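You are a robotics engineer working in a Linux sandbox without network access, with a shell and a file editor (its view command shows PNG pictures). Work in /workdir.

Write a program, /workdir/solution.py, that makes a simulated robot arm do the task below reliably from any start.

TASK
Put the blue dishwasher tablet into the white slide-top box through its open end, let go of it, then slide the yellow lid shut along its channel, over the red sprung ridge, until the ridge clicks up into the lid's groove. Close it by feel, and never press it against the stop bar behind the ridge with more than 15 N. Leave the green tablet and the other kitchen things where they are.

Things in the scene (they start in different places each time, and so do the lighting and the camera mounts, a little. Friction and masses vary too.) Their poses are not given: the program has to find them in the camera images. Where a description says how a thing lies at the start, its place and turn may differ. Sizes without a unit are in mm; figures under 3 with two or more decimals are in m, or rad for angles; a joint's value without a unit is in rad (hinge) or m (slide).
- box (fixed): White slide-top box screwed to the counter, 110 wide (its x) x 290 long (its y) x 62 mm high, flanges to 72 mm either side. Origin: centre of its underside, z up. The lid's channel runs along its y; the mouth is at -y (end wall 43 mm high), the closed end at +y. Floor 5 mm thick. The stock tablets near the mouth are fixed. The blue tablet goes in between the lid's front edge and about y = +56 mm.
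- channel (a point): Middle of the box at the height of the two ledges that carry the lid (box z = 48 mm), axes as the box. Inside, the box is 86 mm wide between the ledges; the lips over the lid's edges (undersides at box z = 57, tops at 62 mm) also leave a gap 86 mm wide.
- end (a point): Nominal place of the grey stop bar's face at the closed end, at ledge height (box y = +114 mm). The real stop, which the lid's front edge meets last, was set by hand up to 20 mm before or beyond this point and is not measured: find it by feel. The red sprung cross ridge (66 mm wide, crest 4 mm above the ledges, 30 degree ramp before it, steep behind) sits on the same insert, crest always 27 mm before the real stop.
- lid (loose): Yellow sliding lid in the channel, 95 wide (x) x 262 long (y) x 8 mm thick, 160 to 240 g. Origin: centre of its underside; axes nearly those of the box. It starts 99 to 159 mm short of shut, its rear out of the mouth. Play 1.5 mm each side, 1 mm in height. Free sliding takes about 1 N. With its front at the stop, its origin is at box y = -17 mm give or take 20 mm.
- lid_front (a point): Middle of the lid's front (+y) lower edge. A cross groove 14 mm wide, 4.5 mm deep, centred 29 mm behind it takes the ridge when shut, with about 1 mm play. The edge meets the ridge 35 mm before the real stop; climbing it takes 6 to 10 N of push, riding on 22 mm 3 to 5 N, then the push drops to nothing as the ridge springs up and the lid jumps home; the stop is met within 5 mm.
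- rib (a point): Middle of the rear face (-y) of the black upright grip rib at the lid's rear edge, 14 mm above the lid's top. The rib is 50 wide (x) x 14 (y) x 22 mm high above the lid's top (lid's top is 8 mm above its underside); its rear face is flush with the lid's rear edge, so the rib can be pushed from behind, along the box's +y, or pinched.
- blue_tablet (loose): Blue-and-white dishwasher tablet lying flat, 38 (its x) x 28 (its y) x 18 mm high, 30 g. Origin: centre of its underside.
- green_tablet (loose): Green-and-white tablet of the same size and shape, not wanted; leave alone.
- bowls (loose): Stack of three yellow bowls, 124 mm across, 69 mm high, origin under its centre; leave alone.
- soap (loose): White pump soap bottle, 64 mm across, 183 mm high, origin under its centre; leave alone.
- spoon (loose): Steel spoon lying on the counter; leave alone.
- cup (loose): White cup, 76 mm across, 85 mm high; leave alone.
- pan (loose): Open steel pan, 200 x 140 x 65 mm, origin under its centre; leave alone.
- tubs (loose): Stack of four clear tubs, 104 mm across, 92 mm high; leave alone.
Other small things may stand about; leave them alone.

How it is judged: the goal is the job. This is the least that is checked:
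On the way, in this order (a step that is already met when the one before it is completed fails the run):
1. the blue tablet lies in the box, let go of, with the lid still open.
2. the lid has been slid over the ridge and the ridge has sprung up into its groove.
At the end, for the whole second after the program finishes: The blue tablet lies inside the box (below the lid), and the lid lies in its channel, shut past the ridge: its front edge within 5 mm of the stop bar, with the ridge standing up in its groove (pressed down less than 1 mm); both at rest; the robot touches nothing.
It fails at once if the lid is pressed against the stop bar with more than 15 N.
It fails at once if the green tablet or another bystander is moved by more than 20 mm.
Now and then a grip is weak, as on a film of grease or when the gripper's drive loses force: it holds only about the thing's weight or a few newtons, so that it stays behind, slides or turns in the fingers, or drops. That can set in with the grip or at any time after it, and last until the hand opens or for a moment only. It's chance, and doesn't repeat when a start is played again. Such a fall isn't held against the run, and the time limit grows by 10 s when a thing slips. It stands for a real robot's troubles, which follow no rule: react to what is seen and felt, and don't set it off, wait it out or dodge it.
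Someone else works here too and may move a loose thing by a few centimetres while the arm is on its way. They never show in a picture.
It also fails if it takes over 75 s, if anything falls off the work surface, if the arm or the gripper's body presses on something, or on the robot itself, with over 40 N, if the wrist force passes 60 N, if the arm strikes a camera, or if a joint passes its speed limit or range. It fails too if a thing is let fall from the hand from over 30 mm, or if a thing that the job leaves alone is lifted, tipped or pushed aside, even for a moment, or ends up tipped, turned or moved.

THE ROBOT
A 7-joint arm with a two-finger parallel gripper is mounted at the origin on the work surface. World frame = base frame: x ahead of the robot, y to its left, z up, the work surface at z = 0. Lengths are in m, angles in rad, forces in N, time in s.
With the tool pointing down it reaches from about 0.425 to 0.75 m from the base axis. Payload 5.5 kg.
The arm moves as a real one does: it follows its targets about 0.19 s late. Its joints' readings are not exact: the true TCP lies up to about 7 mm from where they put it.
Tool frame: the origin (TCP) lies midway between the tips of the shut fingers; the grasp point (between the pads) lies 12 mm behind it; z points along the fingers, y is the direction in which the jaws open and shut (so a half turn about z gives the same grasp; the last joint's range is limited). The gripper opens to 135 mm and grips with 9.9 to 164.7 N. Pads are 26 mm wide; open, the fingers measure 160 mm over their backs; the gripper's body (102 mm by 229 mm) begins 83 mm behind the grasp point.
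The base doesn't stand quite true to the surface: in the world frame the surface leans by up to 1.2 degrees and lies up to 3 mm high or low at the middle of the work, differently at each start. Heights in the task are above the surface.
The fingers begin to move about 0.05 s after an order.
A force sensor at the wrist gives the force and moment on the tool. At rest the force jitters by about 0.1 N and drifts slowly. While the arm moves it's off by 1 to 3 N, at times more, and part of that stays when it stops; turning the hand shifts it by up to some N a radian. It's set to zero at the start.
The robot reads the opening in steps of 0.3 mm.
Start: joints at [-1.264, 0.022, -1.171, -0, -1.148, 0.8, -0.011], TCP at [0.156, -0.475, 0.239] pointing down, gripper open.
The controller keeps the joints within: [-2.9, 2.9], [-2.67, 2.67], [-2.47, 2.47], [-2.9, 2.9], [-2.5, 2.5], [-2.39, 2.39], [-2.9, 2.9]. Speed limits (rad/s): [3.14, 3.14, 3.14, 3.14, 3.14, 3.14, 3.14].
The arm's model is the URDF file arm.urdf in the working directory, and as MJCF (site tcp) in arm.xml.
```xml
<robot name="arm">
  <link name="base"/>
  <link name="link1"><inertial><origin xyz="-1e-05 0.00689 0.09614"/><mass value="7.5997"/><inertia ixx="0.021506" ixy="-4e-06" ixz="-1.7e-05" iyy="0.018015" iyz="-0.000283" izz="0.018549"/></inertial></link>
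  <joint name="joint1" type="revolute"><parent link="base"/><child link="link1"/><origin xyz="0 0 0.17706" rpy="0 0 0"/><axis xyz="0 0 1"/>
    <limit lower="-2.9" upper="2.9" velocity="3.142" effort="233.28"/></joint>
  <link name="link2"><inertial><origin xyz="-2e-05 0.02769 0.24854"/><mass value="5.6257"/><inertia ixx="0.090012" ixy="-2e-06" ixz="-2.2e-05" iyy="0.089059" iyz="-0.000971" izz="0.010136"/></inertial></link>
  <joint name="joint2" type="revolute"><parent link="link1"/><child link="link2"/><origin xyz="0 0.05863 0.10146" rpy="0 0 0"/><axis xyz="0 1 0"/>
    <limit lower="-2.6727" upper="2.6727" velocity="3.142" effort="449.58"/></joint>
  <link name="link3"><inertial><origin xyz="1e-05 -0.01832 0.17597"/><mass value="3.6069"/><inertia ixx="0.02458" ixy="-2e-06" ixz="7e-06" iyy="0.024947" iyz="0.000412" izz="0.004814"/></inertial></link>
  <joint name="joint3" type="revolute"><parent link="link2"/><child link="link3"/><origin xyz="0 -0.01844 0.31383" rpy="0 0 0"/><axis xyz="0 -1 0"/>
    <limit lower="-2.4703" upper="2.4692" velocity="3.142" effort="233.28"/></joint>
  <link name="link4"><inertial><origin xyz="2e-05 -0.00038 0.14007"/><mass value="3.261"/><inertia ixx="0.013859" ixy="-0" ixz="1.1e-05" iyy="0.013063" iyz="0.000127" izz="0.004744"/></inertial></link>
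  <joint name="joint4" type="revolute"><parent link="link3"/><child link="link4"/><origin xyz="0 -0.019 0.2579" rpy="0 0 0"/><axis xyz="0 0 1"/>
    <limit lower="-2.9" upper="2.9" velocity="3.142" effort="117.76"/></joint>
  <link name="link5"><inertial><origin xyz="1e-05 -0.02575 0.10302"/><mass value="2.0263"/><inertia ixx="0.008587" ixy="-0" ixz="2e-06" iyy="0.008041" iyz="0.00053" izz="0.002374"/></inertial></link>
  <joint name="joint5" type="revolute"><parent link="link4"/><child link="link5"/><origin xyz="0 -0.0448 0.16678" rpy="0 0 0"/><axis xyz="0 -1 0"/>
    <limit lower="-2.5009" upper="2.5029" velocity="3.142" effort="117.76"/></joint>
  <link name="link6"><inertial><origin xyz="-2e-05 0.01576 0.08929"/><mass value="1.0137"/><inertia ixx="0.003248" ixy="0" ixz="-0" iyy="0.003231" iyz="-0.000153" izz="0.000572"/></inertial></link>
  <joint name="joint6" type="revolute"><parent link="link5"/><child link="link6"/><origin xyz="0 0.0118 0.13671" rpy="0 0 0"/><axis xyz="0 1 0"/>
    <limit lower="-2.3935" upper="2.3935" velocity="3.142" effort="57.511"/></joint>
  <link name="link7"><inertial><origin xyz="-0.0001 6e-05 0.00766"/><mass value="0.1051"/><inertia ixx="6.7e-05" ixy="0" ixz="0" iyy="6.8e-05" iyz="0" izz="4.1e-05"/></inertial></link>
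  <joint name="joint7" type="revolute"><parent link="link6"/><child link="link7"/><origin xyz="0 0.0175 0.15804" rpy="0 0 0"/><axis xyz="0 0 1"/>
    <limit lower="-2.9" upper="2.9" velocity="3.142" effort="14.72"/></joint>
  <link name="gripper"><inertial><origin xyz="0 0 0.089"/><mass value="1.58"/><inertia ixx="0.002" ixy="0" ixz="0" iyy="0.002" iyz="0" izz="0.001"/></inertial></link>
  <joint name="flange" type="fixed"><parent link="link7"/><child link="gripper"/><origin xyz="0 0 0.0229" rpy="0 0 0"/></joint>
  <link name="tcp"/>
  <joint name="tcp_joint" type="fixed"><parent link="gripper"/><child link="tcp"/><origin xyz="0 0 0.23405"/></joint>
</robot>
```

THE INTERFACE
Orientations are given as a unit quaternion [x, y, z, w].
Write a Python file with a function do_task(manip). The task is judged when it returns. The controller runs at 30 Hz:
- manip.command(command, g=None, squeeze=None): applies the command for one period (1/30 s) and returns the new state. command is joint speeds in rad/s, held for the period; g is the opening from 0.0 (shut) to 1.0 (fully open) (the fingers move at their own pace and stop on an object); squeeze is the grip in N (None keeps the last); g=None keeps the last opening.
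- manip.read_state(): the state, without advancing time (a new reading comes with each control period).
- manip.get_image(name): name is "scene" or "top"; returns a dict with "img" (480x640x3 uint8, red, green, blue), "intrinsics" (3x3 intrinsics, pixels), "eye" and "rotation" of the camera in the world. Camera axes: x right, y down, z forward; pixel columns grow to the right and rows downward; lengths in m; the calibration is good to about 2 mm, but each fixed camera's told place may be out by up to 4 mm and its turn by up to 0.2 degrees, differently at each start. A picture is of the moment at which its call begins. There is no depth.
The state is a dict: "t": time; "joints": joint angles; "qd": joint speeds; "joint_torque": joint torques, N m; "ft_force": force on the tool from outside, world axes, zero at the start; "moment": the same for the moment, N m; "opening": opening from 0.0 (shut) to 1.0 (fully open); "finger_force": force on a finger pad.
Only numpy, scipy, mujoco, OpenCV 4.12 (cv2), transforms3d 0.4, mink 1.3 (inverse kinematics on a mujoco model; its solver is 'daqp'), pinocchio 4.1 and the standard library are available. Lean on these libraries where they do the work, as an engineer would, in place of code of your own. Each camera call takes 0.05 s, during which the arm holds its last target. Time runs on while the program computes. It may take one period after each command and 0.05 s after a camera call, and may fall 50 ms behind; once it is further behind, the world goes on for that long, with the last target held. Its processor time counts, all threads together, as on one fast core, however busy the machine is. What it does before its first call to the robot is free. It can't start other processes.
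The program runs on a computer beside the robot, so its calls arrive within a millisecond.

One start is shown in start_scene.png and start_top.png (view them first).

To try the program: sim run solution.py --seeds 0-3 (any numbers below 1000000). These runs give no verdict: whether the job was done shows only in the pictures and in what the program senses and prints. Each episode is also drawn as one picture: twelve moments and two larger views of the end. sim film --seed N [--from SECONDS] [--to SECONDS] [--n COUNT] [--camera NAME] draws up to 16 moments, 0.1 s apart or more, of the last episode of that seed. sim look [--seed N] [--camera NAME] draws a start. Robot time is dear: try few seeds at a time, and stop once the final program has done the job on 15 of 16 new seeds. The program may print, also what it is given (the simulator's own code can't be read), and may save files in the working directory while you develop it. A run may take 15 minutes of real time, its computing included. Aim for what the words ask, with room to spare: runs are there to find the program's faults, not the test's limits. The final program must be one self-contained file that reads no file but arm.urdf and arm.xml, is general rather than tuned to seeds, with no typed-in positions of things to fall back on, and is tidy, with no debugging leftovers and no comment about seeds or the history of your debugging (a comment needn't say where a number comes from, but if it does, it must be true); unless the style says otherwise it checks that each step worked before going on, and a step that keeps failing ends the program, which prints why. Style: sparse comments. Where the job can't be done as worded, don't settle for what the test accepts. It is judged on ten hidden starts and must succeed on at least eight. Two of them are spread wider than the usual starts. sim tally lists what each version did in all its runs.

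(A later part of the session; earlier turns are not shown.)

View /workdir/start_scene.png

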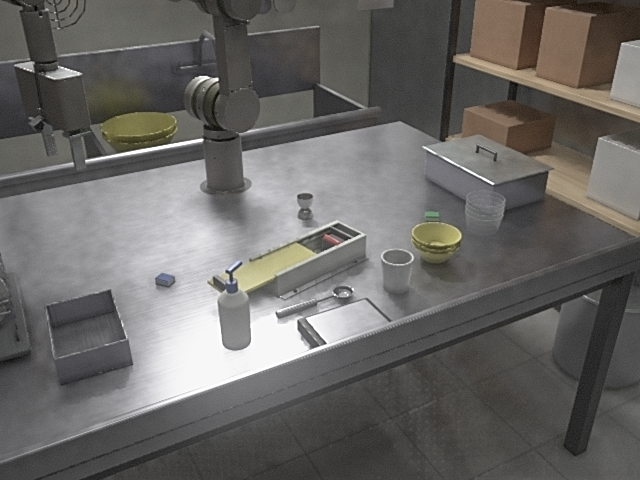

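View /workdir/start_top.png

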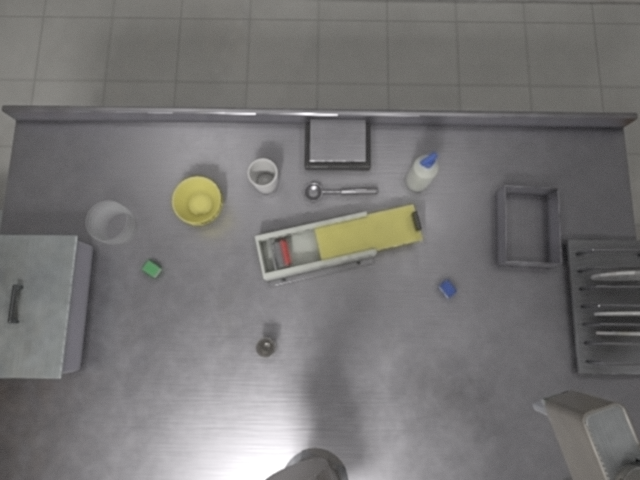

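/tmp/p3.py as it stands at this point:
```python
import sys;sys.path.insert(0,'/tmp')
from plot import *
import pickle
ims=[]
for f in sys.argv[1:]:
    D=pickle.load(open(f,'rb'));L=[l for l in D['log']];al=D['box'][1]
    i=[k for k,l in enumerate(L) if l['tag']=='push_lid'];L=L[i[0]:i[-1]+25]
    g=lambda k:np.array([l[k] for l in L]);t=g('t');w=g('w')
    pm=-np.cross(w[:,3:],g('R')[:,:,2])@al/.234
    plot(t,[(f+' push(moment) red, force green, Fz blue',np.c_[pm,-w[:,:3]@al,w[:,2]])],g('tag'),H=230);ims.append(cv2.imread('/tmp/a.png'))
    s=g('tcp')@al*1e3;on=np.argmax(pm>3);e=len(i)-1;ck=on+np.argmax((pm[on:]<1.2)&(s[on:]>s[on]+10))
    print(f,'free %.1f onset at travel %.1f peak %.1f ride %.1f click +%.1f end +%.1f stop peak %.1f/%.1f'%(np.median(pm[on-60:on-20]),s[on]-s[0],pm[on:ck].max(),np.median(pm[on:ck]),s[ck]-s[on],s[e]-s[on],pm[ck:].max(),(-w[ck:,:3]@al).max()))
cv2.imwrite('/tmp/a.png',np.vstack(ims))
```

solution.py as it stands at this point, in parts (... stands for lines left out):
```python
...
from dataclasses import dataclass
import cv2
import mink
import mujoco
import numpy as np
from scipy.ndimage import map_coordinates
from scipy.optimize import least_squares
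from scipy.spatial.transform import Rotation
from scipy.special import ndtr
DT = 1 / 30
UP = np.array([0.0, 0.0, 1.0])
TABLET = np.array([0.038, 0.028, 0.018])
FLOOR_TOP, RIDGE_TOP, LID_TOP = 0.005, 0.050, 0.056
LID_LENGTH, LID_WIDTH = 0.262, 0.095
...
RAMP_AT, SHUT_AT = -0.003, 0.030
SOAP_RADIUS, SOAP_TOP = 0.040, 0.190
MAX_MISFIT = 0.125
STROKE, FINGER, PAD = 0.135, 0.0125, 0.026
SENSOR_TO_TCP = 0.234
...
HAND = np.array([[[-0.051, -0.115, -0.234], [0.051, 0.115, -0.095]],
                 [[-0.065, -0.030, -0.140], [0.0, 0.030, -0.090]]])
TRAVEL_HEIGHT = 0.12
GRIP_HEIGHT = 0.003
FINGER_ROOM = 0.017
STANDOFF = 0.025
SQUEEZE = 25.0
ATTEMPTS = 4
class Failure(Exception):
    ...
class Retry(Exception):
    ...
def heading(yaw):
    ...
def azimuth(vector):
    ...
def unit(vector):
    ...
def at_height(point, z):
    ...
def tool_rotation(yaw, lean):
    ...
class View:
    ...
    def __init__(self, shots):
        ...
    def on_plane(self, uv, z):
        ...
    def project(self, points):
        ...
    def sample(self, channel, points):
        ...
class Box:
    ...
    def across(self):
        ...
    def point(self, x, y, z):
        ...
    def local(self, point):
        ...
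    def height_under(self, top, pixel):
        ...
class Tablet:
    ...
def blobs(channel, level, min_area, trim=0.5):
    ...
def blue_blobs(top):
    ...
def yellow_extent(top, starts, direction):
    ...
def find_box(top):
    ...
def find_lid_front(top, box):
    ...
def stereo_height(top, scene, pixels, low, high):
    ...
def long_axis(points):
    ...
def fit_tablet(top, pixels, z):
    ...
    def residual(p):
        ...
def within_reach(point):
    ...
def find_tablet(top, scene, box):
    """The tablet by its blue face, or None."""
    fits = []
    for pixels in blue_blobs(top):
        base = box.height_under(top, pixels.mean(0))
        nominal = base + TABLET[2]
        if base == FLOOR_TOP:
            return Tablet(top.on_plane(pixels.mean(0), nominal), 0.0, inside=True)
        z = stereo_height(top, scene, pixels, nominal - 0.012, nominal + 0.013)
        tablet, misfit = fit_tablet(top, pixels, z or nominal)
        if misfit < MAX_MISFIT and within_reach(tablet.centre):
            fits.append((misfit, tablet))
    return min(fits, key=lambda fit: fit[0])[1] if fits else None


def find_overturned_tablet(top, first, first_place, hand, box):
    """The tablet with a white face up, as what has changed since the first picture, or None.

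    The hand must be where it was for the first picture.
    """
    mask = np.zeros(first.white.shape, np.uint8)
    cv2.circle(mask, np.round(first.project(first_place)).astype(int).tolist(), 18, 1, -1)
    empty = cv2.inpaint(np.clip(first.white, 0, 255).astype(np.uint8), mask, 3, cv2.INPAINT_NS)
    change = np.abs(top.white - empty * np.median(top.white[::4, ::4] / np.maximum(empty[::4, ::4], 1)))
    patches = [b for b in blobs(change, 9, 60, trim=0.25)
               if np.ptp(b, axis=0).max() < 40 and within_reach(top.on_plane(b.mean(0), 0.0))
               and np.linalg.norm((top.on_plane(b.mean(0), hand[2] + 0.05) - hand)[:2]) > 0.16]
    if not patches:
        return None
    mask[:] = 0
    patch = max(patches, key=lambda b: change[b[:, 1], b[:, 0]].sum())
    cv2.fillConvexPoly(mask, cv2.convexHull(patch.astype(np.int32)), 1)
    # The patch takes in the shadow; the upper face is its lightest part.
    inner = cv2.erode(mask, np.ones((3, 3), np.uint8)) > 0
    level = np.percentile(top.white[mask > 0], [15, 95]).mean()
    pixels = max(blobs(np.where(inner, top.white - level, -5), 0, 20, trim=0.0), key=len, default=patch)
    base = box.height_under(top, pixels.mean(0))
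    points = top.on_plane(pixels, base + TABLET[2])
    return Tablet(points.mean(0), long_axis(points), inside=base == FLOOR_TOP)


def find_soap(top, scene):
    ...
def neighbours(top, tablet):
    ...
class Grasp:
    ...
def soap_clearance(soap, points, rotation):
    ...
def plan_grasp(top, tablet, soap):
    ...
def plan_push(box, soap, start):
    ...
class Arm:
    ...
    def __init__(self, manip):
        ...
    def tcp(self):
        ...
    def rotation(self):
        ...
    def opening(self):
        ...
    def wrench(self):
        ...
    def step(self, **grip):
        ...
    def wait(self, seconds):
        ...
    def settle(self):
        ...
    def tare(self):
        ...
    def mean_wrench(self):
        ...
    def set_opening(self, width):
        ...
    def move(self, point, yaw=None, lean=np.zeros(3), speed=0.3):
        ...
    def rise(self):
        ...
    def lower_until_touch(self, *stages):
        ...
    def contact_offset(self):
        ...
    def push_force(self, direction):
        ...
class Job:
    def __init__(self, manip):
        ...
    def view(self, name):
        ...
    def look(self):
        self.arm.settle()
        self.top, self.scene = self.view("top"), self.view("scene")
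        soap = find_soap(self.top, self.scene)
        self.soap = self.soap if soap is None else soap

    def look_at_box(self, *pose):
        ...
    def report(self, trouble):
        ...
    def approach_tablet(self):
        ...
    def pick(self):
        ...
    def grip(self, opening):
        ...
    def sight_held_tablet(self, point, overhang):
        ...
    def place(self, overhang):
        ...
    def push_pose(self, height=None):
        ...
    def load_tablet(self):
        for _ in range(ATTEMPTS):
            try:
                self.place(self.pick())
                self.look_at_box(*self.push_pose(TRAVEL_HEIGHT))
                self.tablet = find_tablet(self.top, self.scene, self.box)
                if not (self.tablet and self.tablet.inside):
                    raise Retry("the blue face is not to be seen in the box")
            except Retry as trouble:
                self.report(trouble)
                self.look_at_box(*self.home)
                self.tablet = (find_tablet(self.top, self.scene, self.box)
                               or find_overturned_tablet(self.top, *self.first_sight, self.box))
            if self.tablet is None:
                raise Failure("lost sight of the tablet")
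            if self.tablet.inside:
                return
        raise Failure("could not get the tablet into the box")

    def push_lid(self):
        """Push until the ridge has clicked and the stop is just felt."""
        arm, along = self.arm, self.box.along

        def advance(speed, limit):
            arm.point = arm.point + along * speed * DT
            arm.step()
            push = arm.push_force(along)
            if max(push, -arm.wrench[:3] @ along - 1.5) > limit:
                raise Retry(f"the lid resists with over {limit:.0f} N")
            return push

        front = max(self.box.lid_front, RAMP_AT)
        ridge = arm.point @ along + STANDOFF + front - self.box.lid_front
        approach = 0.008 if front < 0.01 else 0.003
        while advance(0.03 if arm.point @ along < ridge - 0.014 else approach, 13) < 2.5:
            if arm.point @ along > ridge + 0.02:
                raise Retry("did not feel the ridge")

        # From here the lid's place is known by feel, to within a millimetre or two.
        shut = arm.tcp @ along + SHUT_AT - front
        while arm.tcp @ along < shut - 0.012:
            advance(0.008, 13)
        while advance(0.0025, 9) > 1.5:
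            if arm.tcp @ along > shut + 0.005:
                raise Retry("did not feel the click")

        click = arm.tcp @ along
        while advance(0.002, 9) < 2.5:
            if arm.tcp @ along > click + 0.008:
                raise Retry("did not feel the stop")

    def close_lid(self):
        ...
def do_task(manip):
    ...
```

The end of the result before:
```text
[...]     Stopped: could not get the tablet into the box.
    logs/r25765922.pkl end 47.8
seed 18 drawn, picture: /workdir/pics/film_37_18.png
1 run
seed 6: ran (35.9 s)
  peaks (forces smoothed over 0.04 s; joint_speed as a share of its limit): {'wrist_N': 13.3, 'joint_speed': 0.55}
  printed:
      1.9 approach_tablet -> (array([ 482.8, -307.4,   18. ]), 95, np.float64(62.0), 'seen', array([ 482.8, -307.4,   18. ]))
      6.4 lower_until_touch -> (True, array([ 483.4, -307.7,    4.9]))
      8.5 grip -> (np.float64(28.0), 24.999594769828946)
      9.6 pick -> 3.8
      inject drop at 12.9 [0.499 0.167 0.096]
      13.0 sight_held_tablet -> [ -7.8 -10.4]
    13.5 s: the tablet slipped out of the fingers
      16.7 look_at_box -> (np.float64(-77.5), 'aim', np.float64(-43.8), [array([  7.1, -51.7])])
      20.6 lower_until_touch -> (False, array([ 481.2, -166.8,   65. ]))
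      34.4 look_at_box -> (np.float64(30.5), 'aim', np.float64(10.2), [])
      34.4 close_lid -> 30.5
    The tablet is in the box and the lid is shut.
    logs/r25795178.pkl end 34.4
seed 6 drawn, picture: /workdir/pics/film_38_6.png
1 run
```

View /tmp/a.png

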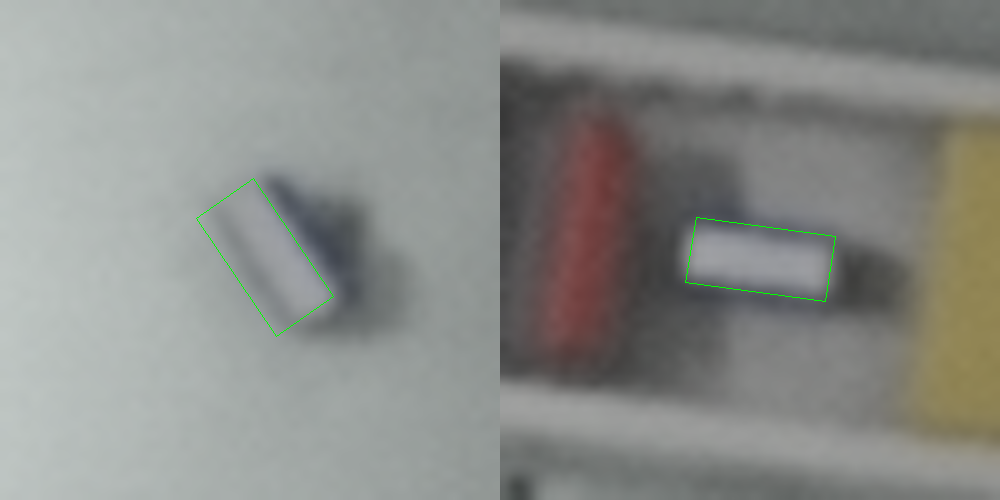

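```bash
cd /workdir; cp logs/r25765922.pkl /tmp/onlid.pkl; python - <<'E'
from solution import *
import pickle,time
D=pickle.load(open('/tmp/onlid.pkl','rb'))
T=[(t,s) for t,n,tag,s in D['im'] if n=='top'];S=[(t,s) for t,n,tag,s in D['im'] if n=='scene']
first=View(T[0][1]);box=find_box(first);o=[]
for tt in (14.3,17.3):
    t,s=min(T,key=lambda x:abs(x[0]-tt));v=View(s)
    for b in blue_blobs(v): print(len(b),fit_tablet(v,b,.074))
    u=v.project(box.point(.016,-.15,.074)).astype(int);im=cv2.resize(s[0]['img'][u[1]-30:u[1]+30,u[0]-30:u[0]+30],None,fx=10,fy=10,interpolation=cv2.INTER_CUBIC);o.append(im)
    print(v.blue[u[1],u[0]-14:u[0]+14].round())
o.append(cv2.resize(s[0]['img'],(800,600)))
cv2.imwrite('/tmp/a.png',np.hstack(o)[...,::-1])
E
```

View /tmp/a.png

```text
174 (Tablet(centre=array([ 0.75726523, -0.27315989,  0.074     ]), yaw=np.float64(-2.054383249836077), inside=False), np.float64(0.1819456445228386))
96 (Tablet(centre=array([0.57297097, 0.07308395, 0.074     ]), yaw=np.float64(0.9295537148252655), inside=False), np.float64(0.1489899053863396))
[-67. -75. -78. -74. -64. -48. -25.  -0.  18.  35.  46.  51.  53.  50.
  43.  35.  23.  11.  -3. -21. -36. -50. -59. -67. -71. -74. -75. -76.]
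170 (Tablet(centre=array([ 0.75698312, -0.27288865,  0.074     ]), yaw=np.float64(1.1400546356236108), inside=False), np.float64(0.18097859364407673))
96 (Tablet(centre=array([0.57246653, 0.07342901, 0.074     ]), yaw=np.float64(0.9336222671792083), inside=False), np.float64(0.15009247580052396))
[-55. -63. -64. -61. -53. -40. -21.  -1.  15.  28.  37.  42.  43.  40.
  34.  26.  15.   4. -10. -26. -39. -51. -60. -65. -70. -72. -73. -74.]
```

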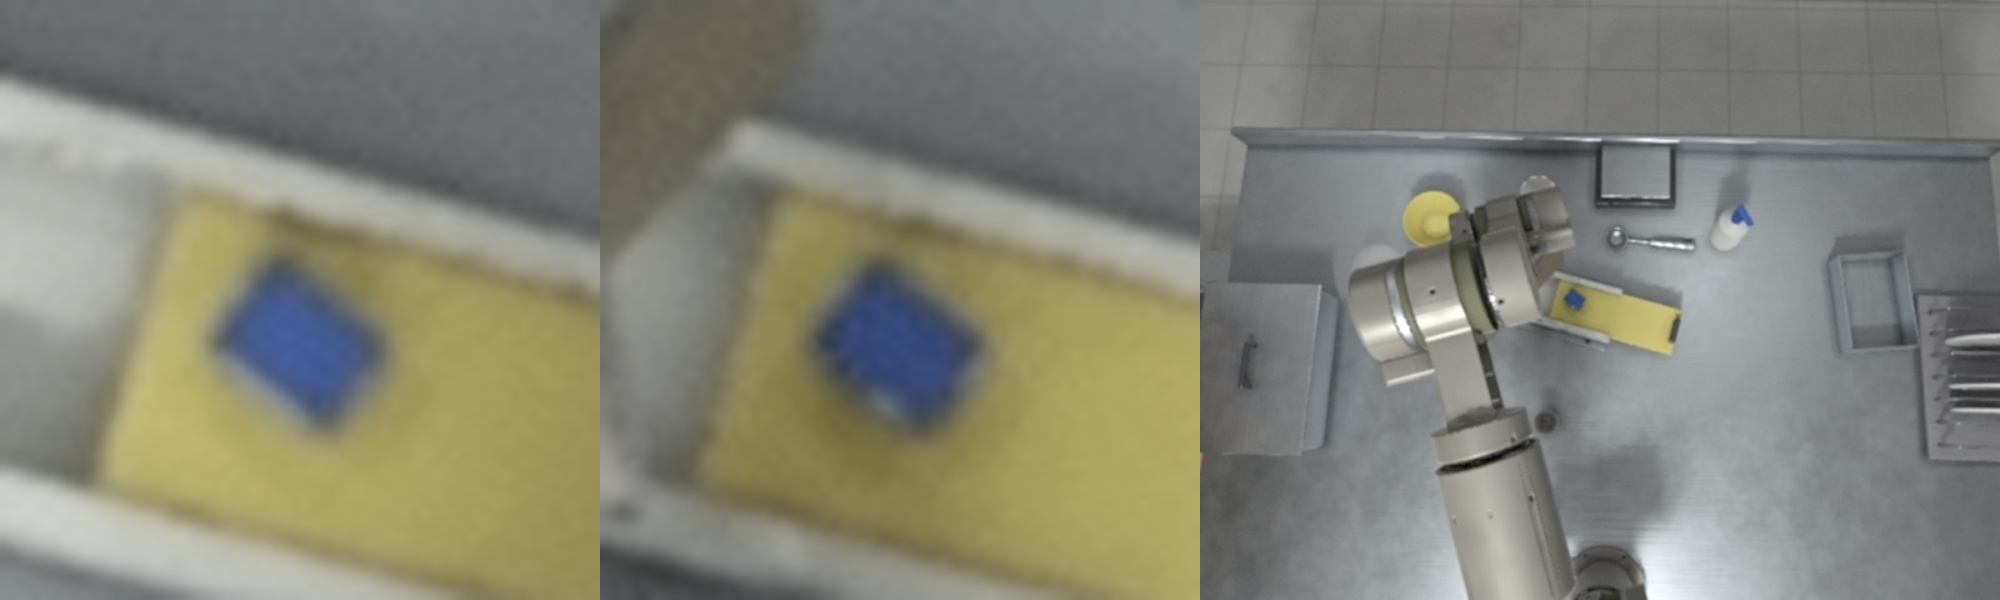

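```bash
cd /workdir; python - <<'E'
s=open('solution.py').read()
def rep(a,b,n=1):
    global s
    assert s.count(a)==n,(a,s.count(a)); s=s.replace(a,b)
rep('''        if misfit < MAX_MISFIT and within_reach(tablet.centre):
''','''        # On the lid, yellow bleeds into the face and spoils its shape.
        if (misfit < MAX_MISFIT or base == LID_TOP and len(pixels) > 60) and within_reach(tablet.centre):
''')
rep('''    # The patch takes in the shadow; the upper face is its lightest part.
    inner = cv2.erode(mask, np.ones((3, 3), np.uint8)) > 0
    level = np.percentile(top.white[mask > 0], [15, 95]).mean()
    pixels = max(blobs(np.where(inner, top.white - level, -5), 0, 20, trim=0.0), key=len, default=patch)
''','''    # The patch takes in the shadow; the upper face is its blue part or else its lightest.
    inner = cv2.erode(mask, np.ones((3, 3), np.uint8)) > 0
    level = np.percentile(top.white[mask > 0], [15, 95]).mean()
    faces = blobs(top.blue * mask, 15, 80) or blobs(np.where(inner, top.white - level, -5), 0, 20, trim=0.0)
    pixels = max(faces, key=len, default=patch)
''')
rep("find_overturned_tablet","find_fallen_tablet",2)
rep('"""The tablet with a white face up, as what','"""The tablet, any face up, as what')
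rep('''        self.soap = self.soap if soap is None else soap
''','''        if soap is not None and (self.soap is None or np.linalg.norm(soap - self.soap) < 0.06):
            self.soap = soap
''')
open('solution.py','w').write(s)
E
cat > inj2.py <<'E'

_pg=plan_grasp
def plan_grasp(*a):
    g=_pg(*a);g.point=g.point+heading(g.yaw)*GERR;return g
_sh=Job.sight_held_tablet
Job.sight_held_tablet=lambda s,*a:_sh(s,*a)+s.box.across*PERR[0]+s.box.along*PERR[1]
_pf=Arm.push_force;_c=[0]
def pf(s,d):
    f=_pf(s,d);_c[0]+=f>3
    return 20 if _c[0]==PUSH and f>3 else f
Arm.push_force=pf
E
mv logs/* old; (cat solution.py devtail.py; echo "WHEN='place';TICK=36"; cat inject.py) > devA.py; (cat solution.py devtail.py; echo "GERR=.024;PERR=(0,.026);PUSH=-1"; cat inj2.py) > devB.py;  (cat solution.py devtail.py; echo "GERR=0;PERR=(.024,0);PUSH=85"; cat inj2.py) > devC.py; sim run devA.py --seeds 18; sim run devB.py --seeds 11; sim run devC.py --seeds 20
```

```text
seed 18: ran (51.45 s, 0.05 s of it while the program computed)
  peaks (forces smoothed over 0.04 s; joint_speed as a share of its limit): {'wrist_N': 14.75, 'joint_speed': 0.51}; upsets: ['blue_tablet was moved 35 mm at 1.5 s']
  printed:
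      2.2 approach_tablet -> (array([ 587.9, -252.7,   14. ]), 33, np.float64(62.0), 'seen', array([ 587.9, -252.7,   14. ]))
      6.8 lower_until_touch -> (True, array([ 588.5, -252.9,    2.9]))
      8.8 grip -> (np.float64(28.0), 24.999945983290672)
      9.8 pick -> 4.7
      inject drop at 10.9667 [ 0.589 -0.019  0.122]
    11.5 s: the tablet slipped out of the fingers
      14.3 look_at_box -> (np.float64(-105.5), 'aim', np.float64(-67.5), [array([  16., -143.])])
      17.3 approach_tablet -> (array([573.4,  73.2,  72. ]), 53, np.float64(52.0), 'seen', array([572.5,  73.5,  74. ]))
      20.8 lower_until_touch -> (True, array([573.9,  73.5,  65.6]))
      22.8 grip -> (np.float64(27.6), 25.000505223870277)
      23.3 pick -> 4.6
      25.0 sight_held_tablet -> [-2.1 -2.8]
      30.1 lower_until_touch -> (True, array([590.5, 156.4,  19.4]))
      31.5 place -> 8.0
      33.0 look_at_box -> (np.float64(-106.0), 'aim', np.float64(-68.0), [array([  1.5, -63.8])])
      35.5 lower_until_touch -> (False, array([ 502.2, -173.1,   72.5]))
      49.9 look_at_box -> (np.float64(31.0), 'aim', np.float64(10.5), [])
      49.9 close_lid -> 31.0
    The tablet is in the box and the lid is shut.
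    logs/r25864666.pkl end 49.9
seed 18 drawn, picture: /workdir/pics/film_39_18.png
1 run
seed 11: ran (53.7 s)
  peaks (forces smoothed over 0.04 s; joint_speed as a share of its limit): {'wrist_N': 18.97, 'joint_speed': 0.63}
  printed:
      2.6 approach_tablet -> (array([ 430.7, -271. ,   16. ]), 69, np.float64(62.0), 'seen', array([ 430.4, -271.1,   16. ]))
      5.9 lower_until_touch -> (True, array([ 408.8, -262.8,   17. ]))
      8.0 grip -> (np.float64(0.3), 0.0)
    8.3 s: the fingers closed to 0 mm, not on the tablet
      11.2 look_at_box -> (np.float64(-95.0), 'aim', np.float64(-57.0), [array([  55.4, -522.5])])
      13.6 approach_tablet -> (array([ 431.4, -271.6,   16. ]), 70, np.float64(62.0), 'seen', array([ 431.2, -271.6,   16. ]))
      18.4 lower_until_touch -> (True, array([ 416.8, -266.7,   -0.9]))
      20.5 grip -> (np.float64(28.0), 24.999842271208763)
      21.5 pick -> 3.8
      24.9 sight_held_tablet -> [-6.6  0.1]
      28.0 lower_until_touch -> (True, array([506.6, 166.2,  56.6]))
    28.0 s: caught on the edge of the opening
      34.4 lower_until_touch -> (True, array([509.5, 173.6,   5.7]))
      35.9 place -> -3.1
      37.4 look_at_box -> (np.float64(-95.0), 'aim', np.float64(-57.0), [array([  1.2, -69.8])])
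      40.4 lower_until_touch -> (False, array([ 419.9, -133.6,   61.6]))
      52.2 look_at_box -> (np.float64(26.5), 'aim', np.float64(8.2), [])
      52.2 close_lid -> 26.5
    The tablet is in the box and the lid is shut.
    logs/r25904799.pkl end 52.2
seed 11 drawn, picture: /workdir/pics/film_40_11.png
1 run
seed 20: ran (56.94 s, 0.07 s of it while the program computed)
  peaks (forces smoothed over 0.04 s; joint_speed as a share of its limit): {'wrist_N': 31.1, 'joint_speed': 0.65}; upsets: ['blue_tablet was moved 26 mm at 2.7 s']
  printed:
      4.0 approach_tablet -> (array([589.4, 374.1,  12. ]), 95, np.float64(62.0), 'seen', array([589.4, 374.1,  12. ]))
      8.4 lower_until_touch -> (True, array([589.9, 374.5,  -1.8]))
      10.4 grip -> (np.float64(28.0), 25.000358931720257)
      11.5 pick -> 5.5
      16.2 sight_held_tablet -> [-1.1  3. ]
      19.3 lower_until_touch -> (True, array([444.7,  86.8,  61. ]))
    19.3 s: caught on the edge of the opening
      25.1 lower_until_touch -> (True, array([452.5,  89.1,  10.9]))
      26.5 place -> 0.4
      28.1 look_at_box -> (np.float64(-119.0), 'aim', np.float64(-81.0), [array([-14.4, -75.9])])
      30.9 lower_until_touch -> (False, array([ 448.8, -247.8,   65. ]))
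    39.9 s: the lid resists with over 9 N
      41.9 look_at_box -> (np.float64(21.5), 'aim', np.float64(5.7), [])
      44.7 lower_until_touch -> (False, array([ 447.2, -106.9,   65. ]))
      55.4 look_at_box -> (np.float64(29.5), 'aim', np.float64(9.7), [])
      55.4 close_lid -> 29.5
    The tablet is in the box and the lid is shut.
    logs/r25942238.pkl end 55.4
seed 20 drawn, picture: /workdir/pics/film_41_20.png
1 run
```

```bash
cd /workdir; python /tmp/p3.py logs/r25904799.pkl logs/r25942238.pkl logs/r25864666.pkl;  python - <<'E'
from solution import *
import pickle,time
o=[]
for f in ('logs/r25904799.pkl','logs/r25864666.pkl'):
    D=pickle.load(open(f,'rb'));box=Box(*D['box'])
    T=[(t,s) for t,n,tag,s in D['im'] if n=='top'];row=[]
    for t,s in (T[0],T[-1]):
        v=View(s);Y,X=np.meshgrid(np.arange(-.13,.08,.00025),np.arange(-.06,.06,.00025))
        uv=v.project(box.point(X,Y,.056)).astype('f4');im=cv2.remap(s[0]['img'],uv[...,0],uv[...,1],cv2.INTER_CUBIC)
        for y in(0,.03): cv2.line(im,(int((y+.13)*4000),0),(int((y+.13)*4000),100),(0,255,0))
        row.append(im)
    o.append(np.hstack(row))
cv2.imwrite('/tmp/b.png',np.vstack(o)[...,::-1])
E
```

View /tmp/a.png

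View /tmp/b.png

```text
logs/r25904799.pkl free 0.4 onset at travel 115.2 peak 9.1 ride 3.8 click +26.5 end +26.7 stop peak 0.3/1.2
logs/r25942238.pkl free 0.4 onset at travel 139.6 peak 7.9 ride 3.5 click +23.0 end +20.9 stop peak 3.5/4.7
logs/r25864666.pkl free 0.5 onset at travel 121.1 peak 8.9 ride 4.2 click +28.6 end +32.7 stop peak 3.1/3.3
```

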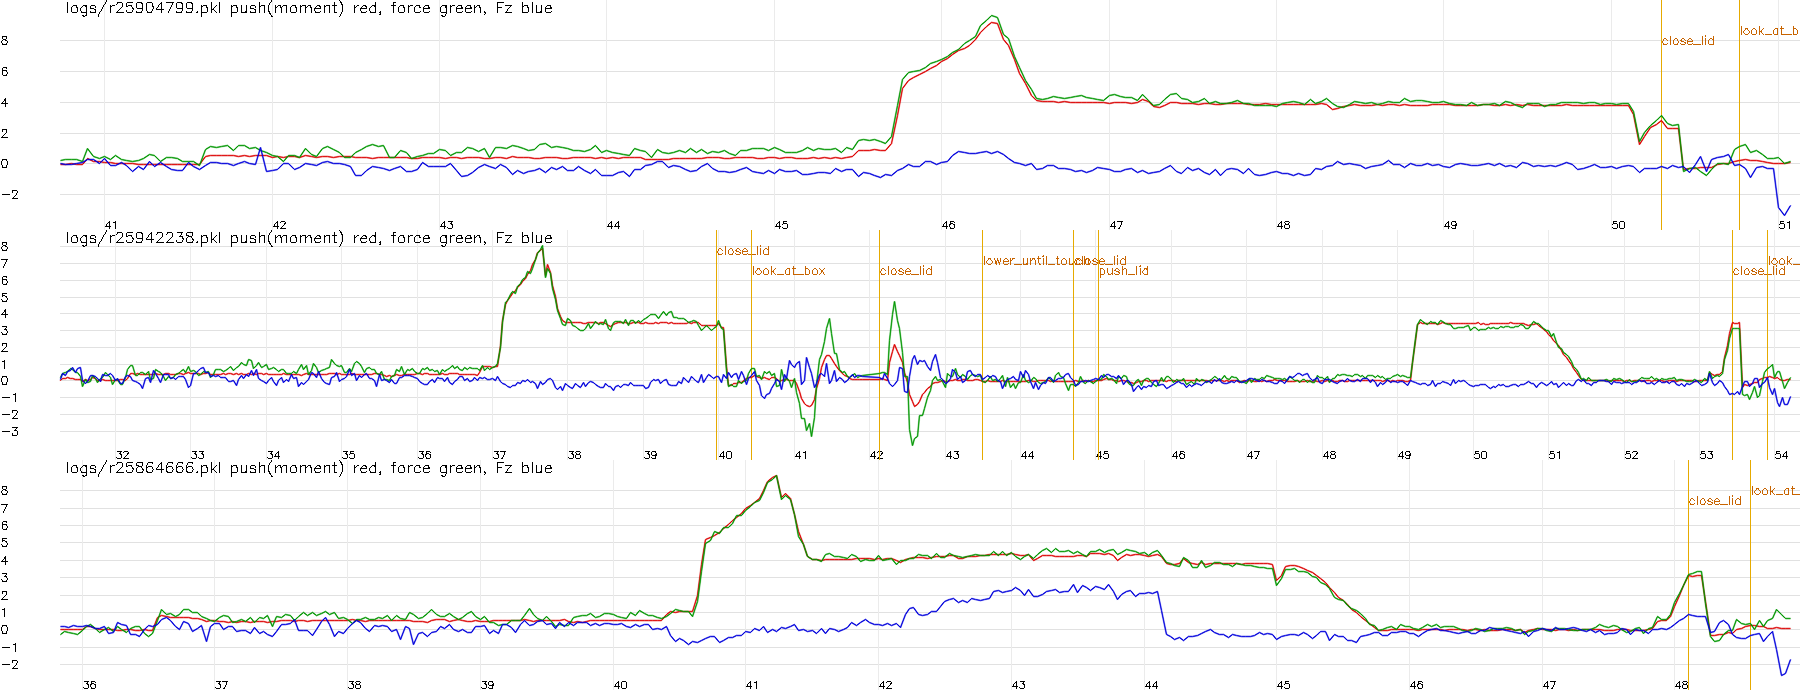

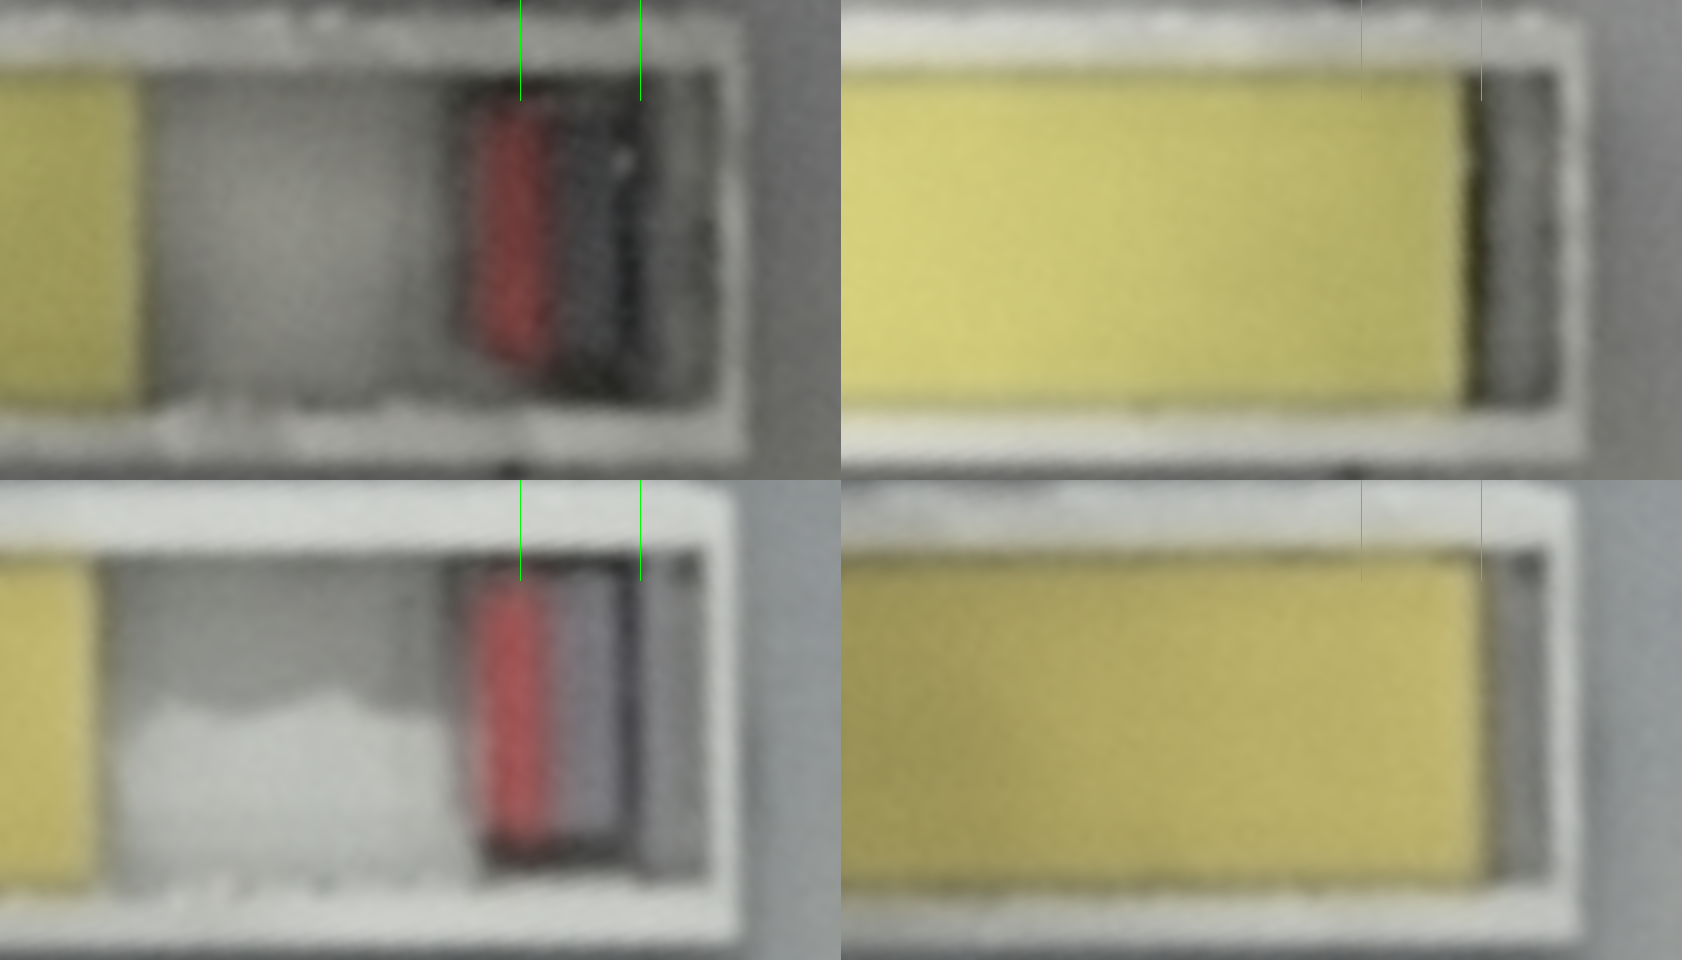

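```bash
cd /workdir; python - <<'E'
s=open('solution.py').read()
def rep(a,b,n=1):
    global s
    assert s.count(a)==n,(a,s.count(a)); s=s.replace(a,b)
rep('''        while advance(0.0025, 9) > 1.5:
            if arm.tcp @ along > shut + 0.005:
                raise Retry("did not feel the click")

        click = arm.tcp @ along
        while advance(0.002, 9) < 2.5:
            if arm.tcp @ along > click + 0.008:
''','''        # A slipping joint makes the push dip too; only after the click does it stay low as the hand moves on.
        click = arm.tcp @ along
        while arm.tcp @ along < click + 0.0015:
            if advance(0.0025, 9) > 1.5:
                click = max(click, arm.tcp @ along)
            if click > shut + 0.005:
                raise Retry("did not feel the click")
        while advance(0.002, 9) < 2.5:
            if arm.tcp @ along > click + 0.008:
''')
open('solution.py','w').write(s)
E
mkdir -p /tmp/lk; time (for s in $(seq 100 299); do f=$(sim look --seed $s --camera top | awk '{print $2}'); mv $f /tmp/lk/$s.png; done)
cat > /tmp/scan.py <<'E'
import sys;sys.path.insert(0,'/workdir')
from solution import *
import pickle
c=pickle.load(open('/workdir/data/s1.pkl','rb'))['top'][0]
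rows=[]
for s in range(100,300):
    im=cv2.imread(f'/tmp/lk/{s}.png')[...,::-1];top=View([dict(c,img=im)])
    try: box=find_box(top)
    except Failure as e: print(s,e);continue
    r=sorted([(fit_tablet(top,b,.018)[1],top.blue[b[:,1],b[:,0]].mean(),len(b),*top.on_plane(b.mean(0),.018)[:2]) for b in blue_blobs(top)])
    red=top.sample(top.red,box.point(0,0,.05));yl=top.sample(top.yellow,box.point(0,box.lid_front-np.linspace(.02,.22,9),.056)).min()
    if len(r)!=2 or r[0][0]>.1 or r[1][0]<.135: print(s,np.round(r,3).tolist())
    rows.append((s,r[0][0],r[0][1],r[1][0] if len(r)>1 else .2,red,yl,box.lid_front,np.degrees(azimuth(box.along))-90,*box.origin[:2],r[0][3],r[0][4]))
R=np.array(rows)
for k,n in enumerate('misfit amp pumpmisfit red yellow front yaw bx by tx ty'.split(),1): o=np.argsort(R[:,k]);print(n,[(int(R[i,0]),round(float(R[i,k]),3)) for i in (*o[:3],*o[-3:])])
E
python /tmp/scan.py
```

```text

real	5m44.668s
user	0m5.766s
sys	0m1.410s
Traceback (most recent call last):
  File "/tmp/scan.py", line 11, in <module>
    red=top.sample(top.red,box.point(0,0,.05));yl=top.sample(top.yellow,box.point(0,box.lid_front-np.linspace(.02,.22,9),.056)).min()
  File "/workdir/solution.py", line 96, in sample
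    return map_coordinates(channel, [uv[..., 1], uv[..., 0]], order=1, mode="nearest")
RuntimeError: input and output rank must be > 0
```

```bash
cd /workdir; sed -i 's/box.point(0,0,.05));/box.point(0,0,.05)[None])[0];/' /tmp/scan.py; python /tmp/scan.py
```

```text
103 [[0.0, 11.324, 3210.0, 0.061, 0.25], [0.084, 57.156, 172.0, 0.492, 0.324], [0.166, 39.951, 139.0, 0.778, -0.234], [0.574, 11.651, 62.0, 0.995, 0.125]]
130 [[0.146, 31.636, 141.0, 0.738, -0.257]]
182 [[0.088, 41.459, 157.0, 0.574, 0.287], [0.132, 31.014, 139.0, 0.755, -0.259]]
202 [[0.131, 20.305, 132.0, 0.575, -0.342], [0.152, 28.294, 153.0, 0.821, -0.248]]
221 [[0.242, 26.365, 206.0, 0.762, -0.298]]
misfit [(103, 0.0), (181, 0.075), (109, 0.076), (202, 0.131), (130, 0.146), (221, 0.242)]
amp [(103, 11.324), (151, 18.769), (202, 20.305), (252, 56.552), (294, 58.353), (180, 61.997)]
pumpmisfit [(103, 0.084), (182, 0.132), (295, 0.143), (250, 0.246), (268, 0.254), (142, 0.262)]
red [(226, 34.471), (151, 36.803), (177, 36.921), (150, 88.063), (200, 88.534), (136, 88.836)]
yellow [(206, 37.785), (273, 38.457), (142, 40.026), (168, 72.981), (200, 73.139), (190, 75.796)]
front [(109, -0.126), (135, -0.125), (270, -0.125), (285, -0.074), (286, -0.072), (287, -0.071)]
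yaw [(209, -22.056), (193, -21.681), (267, -21.128), (219, 17.089), (230, 19.413), (288, 20.045)]
bx [(116, 0.403), (173, 0.406), (269, 0.411), (199, 0.669), (275, 0.682), (271, 0.69)]
by [(156, -0.01), (122, -0.002), (296, 0.008), (181, 0.283), (260, 0.293), (100, 0.302)]
tx [(103, 0.061), (159, 0.296), (197, 0.333), (211, 0.675), (130, 0.738), (221, 0.762)]
ty [(147, -0.507), (177, -0.5), (199, -0.496), (101, 0.505), (160, 0.518), (190, 0.519)]
```

```bash
cd /workdir; python - <<'E'
import cv2,numpy as np
ims=[cv2.imread(f'/tmp/lk/{s}.png') for s in (103,130,202,221,151,159)]
cv2.imwrite('/tmp/a.png',np.vstack([np.hstack(ims[:3]),np.hstack(ims[3:])]))
E
for s in 130 202 221; do f=$(sim look --seed $s --camera scene | awk '{print $2}'); mv $f /tmp/lk/sc$s.png; done; python -c "
import cv2,numpy as np
cv2.imwrite('/tmp/b.png',np.hstack([cv2.imread(f'/tmp/lk/sc{s}.png') for s in (130,202,221)]))"
```

View /tmp/a.png

View /tmp/b.png

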